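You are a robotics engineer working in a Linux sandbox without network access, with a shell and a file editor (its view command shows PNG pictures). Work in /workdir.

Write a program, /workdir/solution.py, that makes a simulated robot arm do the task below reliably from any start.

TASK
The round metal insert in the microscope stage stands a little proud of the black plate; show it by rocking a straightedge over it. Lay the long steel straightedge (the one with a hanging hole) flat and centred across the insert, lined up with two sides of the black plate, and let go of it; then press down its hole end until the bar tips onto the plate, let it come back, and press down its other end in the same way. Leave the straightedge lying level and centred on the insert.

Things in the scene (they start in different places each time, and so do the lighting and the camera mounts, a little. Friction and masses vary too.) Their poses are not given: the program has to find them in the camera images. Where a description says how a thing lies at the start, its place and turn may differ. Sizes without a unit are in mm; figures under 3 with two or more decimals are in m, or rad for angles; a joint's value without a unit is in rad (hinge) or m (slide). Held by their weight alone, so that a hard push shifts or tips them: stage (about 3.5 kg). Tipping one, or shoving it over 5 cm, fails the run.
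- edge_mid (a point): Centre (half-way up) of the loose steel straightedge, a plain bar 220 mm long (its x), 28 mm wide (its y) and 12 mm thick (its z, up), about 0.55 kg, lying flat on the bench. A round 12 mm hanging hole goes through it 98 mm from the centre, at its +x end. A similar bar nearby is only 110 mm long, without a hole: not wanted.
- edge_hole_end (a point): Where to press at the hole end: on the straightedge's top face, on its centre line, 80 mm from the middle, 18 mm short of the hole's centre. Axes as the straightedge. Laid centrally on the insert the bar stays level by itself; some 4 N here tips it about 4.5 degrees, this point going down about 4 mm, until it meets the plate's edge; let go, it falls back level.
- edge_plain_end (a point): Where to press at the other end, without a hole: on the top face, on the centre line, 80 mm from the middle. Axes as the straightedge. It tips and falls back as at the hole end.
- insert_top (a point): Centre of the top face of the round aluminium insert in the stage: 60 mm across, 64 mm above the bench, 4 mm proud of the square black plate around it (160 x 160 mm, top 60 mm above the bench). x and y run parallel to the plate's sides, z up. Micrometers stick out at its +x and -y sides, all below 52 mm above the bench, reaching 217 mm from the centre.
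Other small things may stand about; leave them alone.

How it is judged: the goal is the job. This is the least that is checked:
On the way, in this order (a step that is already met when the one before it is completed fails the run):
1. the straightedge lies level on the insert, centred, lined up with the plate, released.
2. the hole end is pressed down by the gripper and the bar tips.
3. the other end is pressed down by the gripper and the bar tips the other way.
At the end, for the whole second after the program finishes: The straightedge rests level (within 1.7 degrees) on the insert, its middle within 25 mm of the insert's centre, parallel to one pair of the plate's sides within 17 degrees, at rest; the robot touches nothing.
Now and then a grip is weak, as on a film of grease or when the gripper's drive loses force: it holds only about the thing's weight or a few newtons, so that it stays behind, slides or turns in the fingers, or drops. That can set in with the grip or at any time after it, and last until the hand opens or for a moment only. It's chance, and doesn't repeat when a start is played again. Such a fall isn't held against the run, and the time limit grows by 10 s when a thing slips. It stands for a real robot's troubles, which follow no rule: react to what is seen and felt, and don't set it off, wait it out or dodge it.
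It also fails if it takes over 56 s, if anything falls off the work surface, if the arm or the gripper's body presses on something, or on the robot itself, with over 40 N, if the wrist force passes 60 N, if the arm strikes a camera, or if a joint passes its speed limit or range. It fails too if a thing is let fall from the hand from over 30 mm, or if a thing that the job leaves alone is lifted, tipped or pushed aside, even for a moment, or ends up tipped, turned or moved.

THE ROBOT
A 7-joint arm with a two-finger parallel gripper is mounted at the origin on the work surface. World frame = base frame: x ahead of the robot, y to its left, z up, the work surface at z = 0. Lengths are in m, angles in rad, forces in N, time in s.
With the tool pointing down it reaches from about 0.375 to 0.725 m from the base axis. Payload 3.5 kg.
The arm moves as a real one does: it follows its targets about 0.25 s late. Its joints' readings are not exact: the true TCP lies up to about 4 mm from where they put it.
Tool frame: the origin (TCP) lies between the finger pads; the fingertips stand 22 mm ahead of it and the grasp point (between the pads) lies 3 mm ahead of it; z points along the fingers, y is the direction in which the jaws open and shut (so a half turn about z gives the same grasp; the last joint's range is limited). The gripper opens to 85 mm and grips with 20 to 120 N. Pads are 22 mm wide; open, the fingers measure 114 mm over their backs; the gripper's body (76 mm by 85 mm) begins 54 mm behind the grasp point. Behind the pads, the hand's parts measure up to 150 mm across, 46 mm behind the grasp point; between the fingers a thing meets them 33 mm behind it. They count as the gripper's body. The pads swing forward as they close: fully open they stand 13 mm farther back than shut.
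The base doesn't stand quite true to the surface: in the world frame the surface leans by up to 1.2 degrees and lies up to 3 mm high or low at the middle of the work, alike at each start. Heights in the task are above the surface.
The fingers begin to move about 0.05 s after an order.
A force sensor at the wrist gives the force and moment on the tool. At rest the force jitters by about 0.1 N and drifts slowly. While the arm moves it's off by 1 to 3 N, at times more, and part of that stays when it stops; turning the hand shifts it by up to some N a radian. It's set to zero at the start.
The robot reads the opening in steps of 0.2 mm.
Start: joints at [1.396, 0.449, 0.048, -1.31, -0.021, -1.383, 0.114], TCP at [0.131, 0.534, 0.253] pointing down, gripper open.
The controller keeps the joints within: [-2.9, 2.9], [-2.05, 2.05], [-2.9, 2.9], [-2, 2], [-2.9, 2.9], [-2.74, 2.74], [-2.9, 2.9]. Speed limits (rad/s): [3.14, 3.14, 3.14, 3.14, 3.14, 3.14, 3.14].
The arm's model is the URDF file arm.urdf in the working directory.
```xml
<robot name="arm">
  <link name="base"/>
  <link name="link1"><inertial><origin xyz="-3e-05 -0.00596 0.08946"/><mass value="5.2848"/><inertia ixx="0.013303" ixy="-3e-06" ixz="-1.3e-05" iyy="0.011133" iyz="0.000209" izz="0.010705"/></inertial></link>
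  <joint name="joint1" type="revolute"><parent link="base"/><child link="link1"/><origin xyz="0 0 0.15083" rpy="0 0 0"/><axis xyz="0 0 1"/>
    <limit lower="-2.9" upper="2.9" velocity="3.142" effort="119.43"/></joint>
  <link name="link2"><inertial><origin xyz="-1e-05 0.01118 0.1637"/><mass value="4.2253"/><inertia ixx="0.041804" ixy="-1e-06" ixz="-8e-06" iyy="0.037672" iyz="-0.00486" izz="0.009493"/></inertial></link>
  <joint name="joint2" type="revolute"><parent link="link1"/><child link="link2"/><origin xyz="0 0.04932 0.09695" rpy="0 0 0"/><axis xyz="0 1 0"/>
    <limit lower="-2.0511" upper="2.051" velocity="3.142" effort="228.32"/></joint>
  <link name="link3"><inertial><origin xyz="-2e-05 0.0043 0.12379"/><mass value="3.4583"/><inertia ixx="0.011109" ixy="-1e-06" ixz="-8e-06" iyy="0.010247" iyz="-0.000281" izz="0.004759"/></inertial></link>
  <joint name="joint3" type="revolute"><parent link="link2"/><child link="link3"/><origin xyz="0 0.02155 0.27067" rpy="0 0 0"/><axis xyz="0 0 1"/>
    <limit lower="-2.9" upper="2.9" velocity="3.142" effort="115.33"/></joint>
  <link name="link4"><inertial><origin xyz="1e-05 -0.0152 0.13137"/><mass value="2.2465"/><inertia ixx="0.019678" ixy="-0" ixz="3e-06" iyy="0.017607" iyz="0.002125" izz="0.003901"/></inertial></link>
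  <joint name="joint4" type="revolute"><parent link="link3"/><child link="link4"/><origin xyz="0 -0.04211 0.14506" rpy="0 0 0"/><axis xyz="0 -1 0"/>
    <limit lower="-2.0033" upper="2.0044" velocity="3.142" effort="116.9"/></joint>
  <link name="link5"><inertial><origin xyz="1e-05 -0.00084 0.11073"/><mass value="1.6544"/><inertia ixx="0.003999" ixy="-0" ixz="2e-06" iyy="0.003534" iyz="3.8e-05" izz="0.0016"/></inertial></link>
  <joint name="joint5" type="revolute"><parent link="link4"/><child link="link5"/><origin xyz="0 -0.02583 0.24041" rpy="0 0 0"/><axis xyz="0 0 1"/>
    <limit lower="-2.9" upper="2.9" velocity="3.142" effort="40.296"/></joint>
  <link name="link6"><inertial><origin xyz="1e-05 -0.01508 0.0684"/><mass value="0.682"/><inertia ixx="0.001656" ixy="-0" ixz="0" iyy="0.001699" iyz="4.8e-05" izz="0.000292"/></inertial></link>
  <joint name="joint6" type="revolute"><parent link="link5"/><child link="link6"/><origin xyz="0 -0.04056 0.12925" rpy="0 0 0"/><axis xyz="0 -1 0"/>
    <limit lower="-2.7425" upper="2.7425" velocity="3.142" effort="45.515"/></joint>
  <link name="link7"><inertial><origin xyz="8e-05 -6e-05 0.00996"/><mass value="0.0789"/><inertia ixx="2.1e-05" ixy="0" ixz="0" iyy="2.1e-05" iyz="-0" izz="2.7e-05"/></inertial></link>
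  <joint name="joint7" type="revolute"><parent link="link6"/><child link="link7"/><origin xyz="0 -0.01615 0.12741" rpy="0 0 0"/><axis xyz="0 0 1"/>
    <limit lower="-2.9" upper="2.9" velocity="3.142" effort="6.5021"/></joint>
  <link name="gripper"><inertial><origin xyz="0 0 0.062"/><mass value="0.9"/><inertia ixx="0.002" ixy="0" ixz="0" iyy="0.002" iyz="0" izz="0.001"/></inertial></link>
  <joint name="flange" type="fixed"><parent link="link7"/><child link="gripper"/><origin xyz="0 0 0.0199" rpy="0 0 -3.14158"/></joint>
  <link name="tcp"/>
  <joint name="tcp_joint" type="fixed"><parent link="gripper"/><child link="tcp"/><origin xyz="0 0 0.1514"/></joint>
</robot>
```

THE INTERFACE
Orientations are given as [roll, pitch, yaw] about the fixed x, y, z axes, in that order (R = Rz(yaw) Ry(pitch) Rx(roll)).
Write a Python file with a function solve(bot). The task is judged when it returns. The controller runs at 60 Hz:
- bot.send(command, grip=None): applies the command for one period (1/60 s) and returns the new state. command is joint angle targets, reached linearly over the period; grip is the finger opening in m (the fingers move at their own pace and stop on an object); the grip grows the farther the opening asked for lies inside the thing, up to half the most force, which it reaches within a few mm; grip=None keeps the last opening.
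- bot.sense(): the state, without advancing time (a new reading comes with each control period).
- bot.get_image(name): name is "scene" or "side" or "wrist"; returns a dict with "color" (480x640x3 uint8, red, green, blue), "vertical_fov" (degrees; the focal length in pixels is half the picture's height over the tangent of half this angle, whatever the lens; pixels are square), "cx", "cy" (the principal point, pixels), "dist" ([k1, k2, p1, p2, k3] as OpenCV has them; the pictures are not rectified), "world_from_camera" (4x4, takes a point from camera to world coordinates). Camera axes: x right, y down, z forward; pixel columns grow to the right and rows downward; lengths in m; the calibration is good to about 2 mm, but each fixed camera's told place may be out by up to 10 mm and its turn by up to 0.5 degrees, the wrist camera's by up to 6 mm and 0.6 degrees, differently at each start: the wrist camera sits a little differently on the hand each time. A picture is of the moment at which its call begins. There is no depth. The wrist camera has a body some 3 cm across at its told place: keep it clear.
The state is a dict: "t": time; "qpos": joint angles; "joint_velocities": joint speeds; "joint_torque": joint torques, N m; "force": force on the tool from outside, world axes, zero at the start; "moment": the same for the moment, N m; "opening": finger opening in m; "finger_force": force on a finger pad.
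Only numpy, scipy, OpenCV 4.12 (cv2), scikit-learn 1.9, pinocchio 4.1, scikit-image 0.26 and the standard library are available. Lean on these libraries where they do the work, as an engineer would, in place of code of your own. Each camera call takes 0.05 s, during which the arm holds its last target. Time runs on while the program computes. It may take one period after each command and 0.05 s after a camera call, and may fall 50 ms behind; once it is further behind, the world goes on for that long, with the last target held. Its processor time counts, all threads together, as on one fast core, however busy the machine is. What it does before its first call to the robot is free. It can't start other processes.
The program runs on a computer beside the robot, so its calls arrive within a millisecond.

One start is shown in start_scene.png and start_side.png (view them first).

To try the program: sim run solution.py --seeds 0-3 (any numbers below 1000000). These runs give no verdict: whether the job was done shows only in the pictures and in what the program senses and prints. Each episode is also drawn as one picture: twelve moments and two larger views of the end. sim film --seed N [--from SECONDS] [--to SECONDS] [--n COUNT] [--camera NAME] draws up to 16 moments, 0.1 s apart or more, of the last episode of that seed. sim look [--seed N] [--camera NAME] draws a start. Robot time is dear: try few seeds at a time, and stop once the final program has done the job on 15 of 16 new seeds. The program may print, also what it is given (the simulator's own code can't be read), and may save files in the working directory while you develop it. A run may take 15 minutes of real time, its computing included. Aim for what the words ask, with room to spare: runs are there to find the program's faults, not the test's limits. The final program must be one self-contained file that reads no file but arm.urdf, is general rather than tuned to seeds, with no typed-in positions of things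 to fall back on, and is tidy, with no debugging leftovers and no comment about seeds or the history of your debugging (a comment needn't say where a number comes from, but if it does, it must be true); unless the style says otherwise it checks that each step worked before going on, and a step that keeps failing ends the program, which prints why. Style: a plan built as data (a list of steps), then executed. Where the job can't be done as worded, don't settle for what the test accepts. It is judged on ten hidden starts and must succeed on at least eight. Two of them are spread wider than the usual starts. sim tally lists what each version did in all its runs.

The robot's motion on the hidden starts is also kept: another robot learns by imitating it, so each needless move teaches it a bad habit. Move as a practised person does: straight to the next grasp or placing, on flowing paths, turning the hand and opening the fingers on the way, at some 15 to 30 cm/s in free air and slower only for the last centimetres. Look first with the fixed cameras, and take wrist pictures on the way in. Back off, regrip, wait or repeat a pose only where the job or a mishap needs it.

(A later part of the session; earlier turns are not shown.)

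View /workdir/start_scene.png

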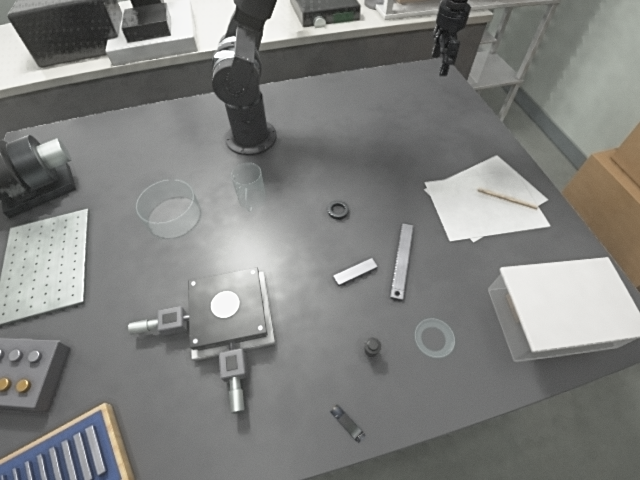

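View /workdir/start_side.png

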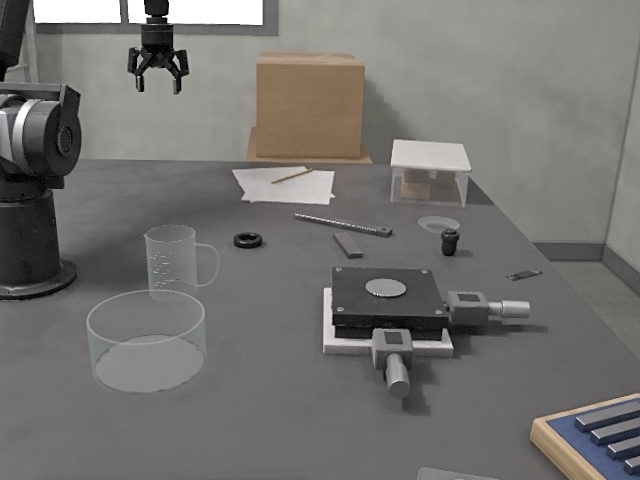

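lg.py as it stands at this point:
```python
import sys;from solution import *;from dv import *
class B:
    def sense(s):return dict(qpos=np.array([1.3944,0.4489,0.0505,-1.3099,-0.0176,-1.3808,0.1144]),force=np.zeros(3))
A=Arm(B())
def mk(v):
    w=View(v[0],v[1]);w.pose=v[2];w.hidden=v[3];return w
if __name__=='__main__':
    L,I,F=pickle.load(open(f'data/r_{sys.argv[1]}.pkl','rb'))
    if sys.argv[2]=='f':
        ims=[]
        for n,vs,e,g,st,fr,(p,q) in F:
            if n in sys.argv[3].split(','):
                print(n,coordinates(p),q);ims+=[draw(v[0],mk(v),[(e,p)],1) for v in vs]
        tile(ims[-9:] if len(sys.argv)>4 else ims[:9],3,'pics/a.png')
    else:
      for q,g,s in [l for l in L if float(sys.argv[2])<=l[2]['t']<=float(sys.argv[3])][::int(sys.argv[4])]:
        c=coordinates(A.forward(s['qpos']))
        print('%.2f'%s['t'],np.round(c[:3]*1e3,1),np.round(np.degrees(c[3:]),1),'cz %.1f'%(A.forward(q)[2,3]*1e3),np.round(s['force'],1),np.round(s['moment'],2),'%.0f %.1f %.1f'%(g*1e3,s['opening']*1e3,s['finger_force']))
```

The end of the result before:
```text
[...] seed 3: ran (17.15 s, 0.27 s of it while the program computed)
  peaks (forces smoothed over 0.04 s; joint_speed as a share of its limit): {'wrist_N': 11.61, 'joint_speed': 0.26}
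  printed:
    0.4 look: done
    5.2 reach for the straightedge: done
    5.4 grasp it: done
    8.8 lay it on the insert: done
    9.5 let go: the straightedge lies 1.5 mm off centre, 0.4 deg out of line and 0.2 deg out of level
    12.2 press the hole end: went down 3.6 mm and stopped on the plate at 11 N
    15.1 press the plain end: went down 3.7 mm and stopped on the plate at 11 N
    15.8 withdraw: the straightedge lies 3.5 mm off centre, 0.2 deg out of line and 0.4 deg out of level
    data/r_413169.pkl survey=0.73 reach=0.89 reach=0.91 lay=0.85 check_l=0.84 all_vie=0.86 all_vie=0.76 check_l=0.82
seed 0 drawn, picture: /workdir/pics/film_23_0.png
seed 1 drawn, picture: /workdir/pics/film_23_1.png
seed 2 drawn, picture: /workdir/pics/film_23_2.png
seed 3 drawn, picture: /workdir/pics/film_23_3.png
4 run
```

```bash
cd /workdir; python3 lg.py 542521 37.3 38.5 3; echo; python3 lg.py 413169 7.3 16 7; python3 lg.py 413169 f lay,check_laid,all_views
```

View /workdir/pics/a.png

```text
37.30 [ 554.  -231.4   69.9] [  0.6  -0.1 -16.7] cz 69.3 [ 1.1 -2.   0.1] [-0.07 -0.03 -0.02] 42 42.1 0.0
37.35 [ 554.  -231.4   69.8] [  0.6  -0.1 -16.7] cz 69.3 [ 1.1 -1.9  0.3] [-0.07 -0.03 -0.02] 15 42.1 0.0
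37.40 [ 554.  -231.4   69.6] [  0.6  -0.1 -16.7] cz 69.3 [ 1.3 -2.   0.2] [-0.07 -0.03 -0.02] 15 36.2 0.0
37.45 [ 553.9 -231.8   69.6] [  0.6  -0.1 -16.6] cz 69.3 [ 0.2 -4.6  1.6] [-0.56  0.13 -0.02] 15 28.8 1.2
37.50 [ 553.8 -231.9   69.9] [  0.6  -0.1 -16.7] cz 69.3 [ 2.2  0.7 20.7] [ 0.48 -0.15  0.02] 15 26.1 63.9
37.55 [ 553.8 -231.9   69.9] [  0.6  -0.1 -16.7] cz 69.3 [ 1.  -2.6 11.6] [-0.21  0.   -0.02] 15 26.1 62.9
37.60 [ 553.8 -231.9   69.9] [  0.6  -0.1 -16.7] cz 70.4 [ 1.1 -1.4 13.6] [-0.   -0.03 -0.  ] 15 26.1 63.1
37.65 [ 553.8 -231.9   69.9] [  0.6  -0.1 -16.7] cz 73.8 [ 1.2 -1.6 13.2] [-0.01 -0.06  0.  ] 15 26.1 63.0
37.70 [ 553.8 -231.9   69.7] [  0.6  -0.1 -16.7] cz 78.9 [ 0.9 -2.3  3.5] [-0.15 -0.02 -0.02] 15 26.1 62.7
37.75 [ 553.8 -231.9   69.7] [  0.6  -0.1 -16.7] cz 85.3 [ 2.7 -3.1  3.7] [-0.27 -0.31 -0.03] 15 26.1 62.7
37.80 [ 552.8 -231.3   69.8] [  0.6   0.1 -16.7] cz 92.1 [ 1.1 -1.4 -4.1] [-0.1  -0.11 -0.01] 15 26.6 46.4
37.85 [ 551.3 -230.7   71.6] [  0.7   0.4 -16.7] cz 98.7 [ 0.1 -1.6 -4. ] [-0.07 -0.02 -0.02] 15 26.6 41.0
37.90 [ 551.2 -230.7   75.8] [  0.7   0.4 -16.7] cz 104.3 [-0.1 -2.7 -1.7] [-0.16  0.03 -0.01] 15 26.6 30.5
37.95 [ 551.9 -231.    81.4] [  0.7   0.3 -16.7] cz 108.0 [ 2.  -1.7  0.6] [-0.04 -0.04 -0.02] 15 23.4 0.0
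38.00 [ 553.  -231.4   87.6] [  0.6   0.1 -16.7] cz 109.9 [ 1.3 -0.8  0.1] [-0.06 -0.03 -0.01] 42 16.0 0.0
38.05 [ 553.9 -231.7   93.1] [  0.6  -0.1 -16.7] cz 111.6 [ 0.9 -1.7 -0.1] [-0.06 -0.04 -0.02] 42 18.9 0.0
38.10 [ 554.  -231.8   97.8] [  0.5  -0.1 -16.7] cz 113.1 [ 1.5 -2.1  1.5] [-0.07 -0.03 -0.02] 42 26.1 0.0
38.15 [ 554.1 -231.7  101.6] [  0.4  -0.1 -16.7] cz 114.1 [ 0.7 -1.6  0.4] [-0.07 -0.03 -0.02] 42 33.7 0.0
38.20 [ 554.2 -231.5  104.7] [  0.3  -0.1 -16.7] cz 115.1 [ 1.2 -1.8  1.2] [-0.06 -0.04 -0.02] 42 40.8 0.0
38.25 [ 554.2 -231.4  107.3] [  0.2  -0.  -16.7] cz 117.8 [ 0.7 -2.1  0.4] [-0.06 -0.05 -0.02] 42 42.1 0.0
38.30 [ 554.1 -231.5  109.5] [  0.1  -0.  -16.7] cz 122.4 [ 1.3 -1.1 -0.2] [-0.04 -0.04 -0.02] 42 42.1 0.0
38.35 [ 553.9 -231.7  111.7] [  0.    0.  -16.7] cz 128.4 [ 1.2 -1.5  0.4] [-0.04 -0.04 -0.02] 42 42.1 0.0
38.40 [ 553.7 -231.8  114.3] [ -0.1   0.1 -16.8] cz 135.1 [ 0.8 -2.2  0.1] [-0.06 -0.03 -0.02] 42 42.1 0.0
38.45 [ 553.6 -232.   117.8] [ -0.1   0.1 -16.8] cz 141.7 [ 1.3 -1.4 -0.5] [-0.06 -0.03 -0.01] 42 42.1 0.0
38.50 [ 553.5 -232.3  122.1] [ -0.2   0.1 -16.8] cz 147.5 [ 0.6 -1.7 -0.1] [-0.05 -0.03 -0.02] 42 42.1 0.0

7.35 [555.8 -73.3 111.3] [ 0.1  0.  93.6] cz 105.3 [-0.7 -0.8 -5.8] [-0.11  0.02  0.  ] 15 26.1 62.4
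7.47 [552.  -79.7 108.2] [ 0.1 -0.  93.3] cz 97.8 [-0.  -0.2 -5.5] [-0.07  0.01  0.01] 15 26.1 62.4
7.58 [549.9 -82.8 103.4] [ 0.  -0.  93.1] cz 89.2 [ 0.  -0.6 -6.1] [-0.03  0.    0.01] 15 26.1 62.4
7.70 [548.5 -85.2  97.6] [-0.2  0.  93. ] cz 81.7 [-0.2 -0.5 -6. ] [-0.02 -0.    0.  ] 15 26.1 62.4
7.82 [546.7 -87.3  91.4] [-0.3  0.  92.8] cz 76.4 [-0.5 -1.  -5.3] [-0.03  0.01  0.  ] 15 26.1 62.4
7.93 [544.8 -88.3  84.3] [-0.2  0.  92.6] cz 73.9 [-0.8  0.2 -5.5] [-0.02  0.01 -0.  ] 15 26.1 62.4
8.05 [543.8 -88.8  79. ] [-0.1  0.  92.6] cz 73.1 [-0.  -0.5 -6. ] [-0.02 -0.    0.  ] 15 26.1 62.4
8.17 [543.3 -89.1  75.9] [-0.1  0.  92.6] cz 72.3 [-0.2 -0.4 -6.5] [-0.03  0.01 -0.  ] 15 26.1 62.4
8.28 [543.1 -89.1  74. ] [-0.   0.  92.6] cz 71.5 [-0.2  0.  -5.9] [-0.02 -0.    0.01] 15 26.1 62.4
8.40 [543.1 -89.   72.7] [-0.   0.  92.6] cz 70.7 [-0.2 -0.8 -5.9] [-0.02 -0.   -0.  ] 15 26.1 62.4
8.52 [543.1 -88.6  71.7] [-0.   0.  92.6] cz 69.9 [ 0.1 -0.2 -6.1] [-0.02 -0.    0.  ] 15 26.1 62.4
8.63 [543.1 -87.9  70.8] [-0.   0.  92.7] cz 69.0 [-0.2  0.1 -6.3] [-0.02 -0.   -0.  ] 15 26.1 62.4
8.75 [543.1 -87.9  70. ] [-0.  -0.  92.7] cz 68.2 [-0.5  0.9 -3.9] [0.1  0.03 0.01] 15 26.1 62.7
8.87 [543.2 -88.5  69.6] [-0.   0.  92.6] cz 70.0 [-0.6  0.1 -1.5] [0. 0. 0.] 42 29.5 0.0
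8.98 [543.4 -88.9  69.6] [-0.   0.  92.6] cz 71.0 [ 0.1 -0.2 -0.5] [-0.01  0.01  0.  ] 42 41.8 0.0
9.10 [543.5 -88.5  69.4] [-0.   0.  92.6] cz 80.2 [ 0.2  0.2 -0.6] [-0. -0.  0.] 42 42.1 0.0
9.22 [541.4 -88.2  72. ] [ 0.3 -0.  92.6] cz 93.6 [-0.7  0.2 -0.9] [-0.01  0.03  0.  ] 42 42.1 0.0
9.33 [542.  -88.2  81.4] [ 0.2 -0.  92.7] cz 102.7 [-0.8 -1.1 -0.7] [-0.    0.01  0.01] 42 42.1 0.0
9.50 [543.2 -88.2  95.2] [-0.   0.  92.7] cz 103.8 [ 0.4 -1.   0.8] [-0.01  0.   -0.01] 0 42.1 0.0
9.62 [543.2 -88.3  99.9] [-0.  -0.  92.7] cz 103.8 [-0.4 -0.1 -0.2] [0.01 0.01 0.  ] 0 31.2 0.0
9.73 [543.4 -91.2 102.1] [-0.  -0.  92.7] cz 103.8 [-0.  -0.1 -0.5] [0.03 0.01 0.  ] 0 13.8 0.0
9.85 [ 544.5 -101.   104.8] [-0.2  0.  92.7] cz 103.8 [ 0.1 -0.5  0.3] [0.03 0.01 0.  ] 0 0.2 0.0
9.97 [ 545.3 -117.3  105.1] [-0.2  0.  92.7] cz 103.6 [-0.3 -0.9 -1.4] [0.01 0.01 0.  ] 0 0.0 0.0
10.08 [ 546.  -135.9  104.4] [-0.1  0.  92.7] cz 100.4 [ 0.5  0.6 -1. ] [-0.01  0.    0.01] 0 0.0 0.0
10.20 [ 546.  -153.3  102.7] [-0.1  0.  92.5] cz 94.4 [-0.5  0.1 -0. ] [-0.01 -0.    0.01] 0 0.0 0.0
10.32 [ 545.6 -162.1   99. ] [ 0.1  0.  92.5] cz 87.7 [-0.6 -1.  -0.4] [-0.    0.01  0.01] 0 0.0 0.0
10.43 [ 546.6 -165.6   94. ] [ 0.   0.  92.6] cz 82.1 [-1.4 -0.4 -0.9] [-0.01  0.02  0.01] 0 0.0 0.0
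10.55 [ 548.1 -166.9   89.1] [-0.1  0.1 92.7] cz 79.8 [-0.1  0.2 -0.3] [-0.01 -0.    0.01] 0 0.0 0.0
10.67 [ 547.7 -167.1   84.4] [-0.1  0.  92.7] cz 79.0 [-0.3 -0.3 -1. ] [-0.    0.01  0.01] 0 0.0 0.0
10.78 [ 547.6 -166.8   81.5] [-0.   0.  92.8] cz 78.2 [-0.5 -0.  -0.8] [-0.01  0.01  0.  ] 0 0.0 0.0
10.90 [ 547.7 -166.1   79.8] [-0.  -0.  92.8] cz 77.4 [-0.4 -0.3 -0.4] [-0.    0.01 -0.  ] 0 0.0 0.0
11.02 [ 547.9 -165.9   79. ] [-0.1  0.  92.9] cz 76.5 [-0.3 -0.6  3.4] [-0.06  0.04 -0.  ] 0 -0.0 1.9
11.13 [ 547.9 -166.2   78. ] [-0.1  0.  92.9] cz 75.7 [0.2 0.3 3.3] [ 0.09 -0.02  0.  ] 0 -0.0 2.0
11.25 [ 547.6 -166.5   76.9] [-0.1 -0.  92.6] cz 74.9 [-0.3  0.7  3.4] [ 0.16 -0.03 -0.  ] 0 -0.0 1.9
11.37 [ 547.3 -166.8   75.9] [-0.  -0.  92.6] cz 74.1 [-0.   0.9  3.8] [ 0.2  -0.02 -0.  ] 0 -0.0 2.1
11.48 [ 547.3 -166.8   75.7] [-0.  -0.  92.6] cz 74.9 [-0.3  1.7  9.3] [ 0.42 -0.04 -0.01] 0 -0.0 4.9
11.60 [ 547.3 -166.8   75.6] [-0.  -0.  92.6] cz 74.9 [-0.1  1.7 10.7] [ 0.44 -0.04 -0.01] 0 -0.0 5.6
11.72 [ 547.3 -166.8   75.6] [-0.  -0.  92.6] cz 74.9 [-0.2  1.6 10.7] [ 0.41 -0.05 -0.01] 0 -0.0 5.7
11.83 [ 547.3 -166.8   75.6] [-0.  -0.  92.6] cz 75.7 [-0.2  1.4 10.7] [ 0.4  -0.04 -0.01] 0 -0.0 5.7
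11.95 [ 547.3 -166.8   75.6] [-0.  -0.  92.6] cz 80.2 [-0.1  1.5 10.7] [ 0.4  -0.04 -0.01] 0 -0.0 5.7
12.07 [ 547.2 -166.8   75.8] [ 0.  -0.  92.6] cz 87.7 [1.5 0.3 6.7] [ 0.17 -0.33 -0.01] 0 -0.0 3.8
12.18 [ 545.1 -166.6   78.4] [ 0.4 -0.1 92.6] cz 95.6 [-0.5  0.3  2.5] [ 0.19 -0.   -0.01] 0 -0.0 1.6
12.30 [ 545.2 -166.5   85.4] [ 0.3 -0.1 92.6] cz 101.7 [-1.  -0.1  0. ] [-0.02  0.01  0.01] 0 0.0 0.0
12.42 [ 545.8 -166.6   93.2] [ 0.1 -0.  92.2] cz 103.9 [-0.1 -2.  -0.7] [-0.15  0.02 -0.  ] 0 0.0 0.0
12.53 [ 547.5 -155.8   99.8] [-0.2  0.  92.3] cz 103.9 [ 3.3 -2.5 -0.3] [-0.11 -0.25 -0.  ] 0 0.0 0.0
12.65 [ 546.2 -135.4  102.4] [-0.  -0.  92.5] cz 103.9 [-0.2 -1.2  0.3] [-0.03  0.04  0.  ] 0 0.0 0.0
12.77 [ 545.3 -109.6  103.6] [-0.  -0.  92.5] cz 103.9 [-0.2 -0.9 -0.8] [-0.02  0.    0.01] 0 0.0 0.0
12.88 [544.  -81.4 104.1] [-0.  -0.  92.5] cz 103.9 [ 0.7  0.  -0.8] [-0.01  0.01  0.  ] 0 0.0 0.0
13.00 [542.6 -52.5 104.4] [-0.  -0.  92.7] cz 101.9 [-0.4  1.7 -0.5] [0.11 0.03 0.01] 0 0.0 0.0
13.12 [541.2 -30.6 103.6] [-0.  -0.1 92.7] cz 96.5 [-0.5 -0.1 -0.3] [ 0.04  0.01 -0.  ] 0 0.0 0.0
13.23 [540.1 -17.6 100.9] [-0.1 -0.  92.7] cz 89.8 [-1.  -0.4 -0.6] [0.03 0.02 0.01] 0 0.0 0.0
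13.35 [539.9 -12.   97.4] [-0.2 -0.  92.6] cz 83.5 [-0.3 -0.4  0.5] [0. 0. 0.] 0 0.0 0.0
13.47 [539.4  -9.6  91.2] [-0.1 -0.  92.6] cz 80.1 [ 0.4 -0.1 -0.3] [0.01 0.   0.01] 0 0.0 0.0
13.58 [539.   -8.6  85.7] [-0.1 -0.  92.6] cz 79.2 [-0.4 -0.2 -1.9] [-0.01  0.01  0.  ] 0 0.0 0.0
13.70 [538.9  -8.   82.2] [-0.  -0.  92.6] cz 78.4 [-0.3 -0.1 -0.4] [-0.  0.  0.] 0 0.0 0.0
13.82 [538.9  -7.7  80.2] [-0.  -0.  92.6] cz 77.6 [-0.1 -0.5 -0.2] [-0.01  0.01  0.01] 0 0.0 0.0
13.93 [538.9  -7.5  79.1] [-0.  -0.  92.6] cz 76.8 [-0.6  0.8  2.6] [0.14 0.05 0.  ] 0 -0.0 1.5
14.05 [539.   -7.3  78.1] [-0.  -0.  92.6] cz 76.0 [-1.1  2.1  3.2] [0.35 0.06 0.  ] 0 -0.0 1.7
14.17 [538.9  -7.1  77.1] [-0.  -0.  92.6] cz 75.1 [-0.7  2.9  3.1] [ 0.48  0.05 -0.  ] 0 -0.0 1.8
14.28 [538.9  -7.2  76.2] [-0.  -0.  92.6] cz 74.3 [-0.3  2.8  3. ] [ 0.5   0.05 -0.  ] 0 -0.0 1.9
14.40 [538.9  -7.2  75.8] [-0.  -0.  92.6] cz 75.1 [-0.7  3.7  9. ] [0.68 0.1  0.01] 0 -0.0 4.9
14.52 [538.8  -7.2  75.8] [-0.  -0.  92.6] cz 75.1 [-0.7  3.4 10.5] [0.61 0.09 0.  ] 0 -0.0 5.6
14.63 [538.8  -7.2  75.8] [-0.  -0.  92.6] cz 75.1 [-0.7  3.  10.2] [0.52 0.07 0.01] 0 -0.0 5.5
14.75 [538.8  -7.2  75.8] [-0.   0.  92.6] cz 75.8 [-0.6  2.9  9.9] [0.49 0.05 0.01] 0 -0.0 5.4
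14.87 [538.8  -7.2  75.8] [-0.   0.  92.6] cz 80.4 [-0.7  2.6  9.8] [0.47 0.05 0.01] 0 -0.0 5.3
14.98 [538.7  -7.2  75.9] [ 0.   0.  92.8] cz 87.8 [1.  2.2 6. ] [ 0.41 -0.25  0.01] 0 -0.0 3.4
15.10 [536.7  -7.8  78.8] [ 0.4  0.  92.8] cz 95.9 [-0.2 -1.3  2.2] [-0.22  0.02  0.  ] 0 -0.0 1.1
15.22 [537.2  -8.6  86.2] [ 0.3  0.  92.6] cz 109.7 [-0.7 -0.2 -0.4] [-0.  0. -0.] 0 0.0 0.0
15.33 [538.4  -9.   97. ] [ 0.1  0.  92.5] cz 128.0 [-0.  -0.  -1.3] [-0.01  0.    0.  ] 0 0.0 0.0
15.45 [538.8  -8.9 111.5] [ 0.   0.  92.5] cz 144.6 [-1.   0.1 -0.1] [-0.  0.  0.] 0 0.0 0.0
15.57 [539.1  -8.6 127.3] [-0.   0.  92.5] cz 153.6 [ 0.1 -0.5 -0.6] [-0.01  0.01 -0.01] 0 0.0 0.0
15.68 [539.3  -7.9 140.5] [-0.1 -0.  92.5] cz 154.1 [ 0.8  0.2 -0.3] [-0.01  0.   -0.  ] 0 0.0 0.0
lay [ 0.5428 -0.0892  0.0677 -0.0008 -0.001   0.0443] 0.8520976770414065
check_laid [ 0.5428 -0.0877  0.0723  0.0006 -0.0048 -1.5195] 0.8384326359500056
all_views [ 0.9551 -0.0197  0.779  -2.5749 -0.0047  1.3276] 0.8577509217750315
all_views [ 0.433  -0.9528  0.449  -1.9181 -0.0183 -0.0589] 0.7649554397358306
check_laid [ 0.5463 -0.0885  0.0741  0.001  -0.0079 -1.5304] 0.8237258076433434
```

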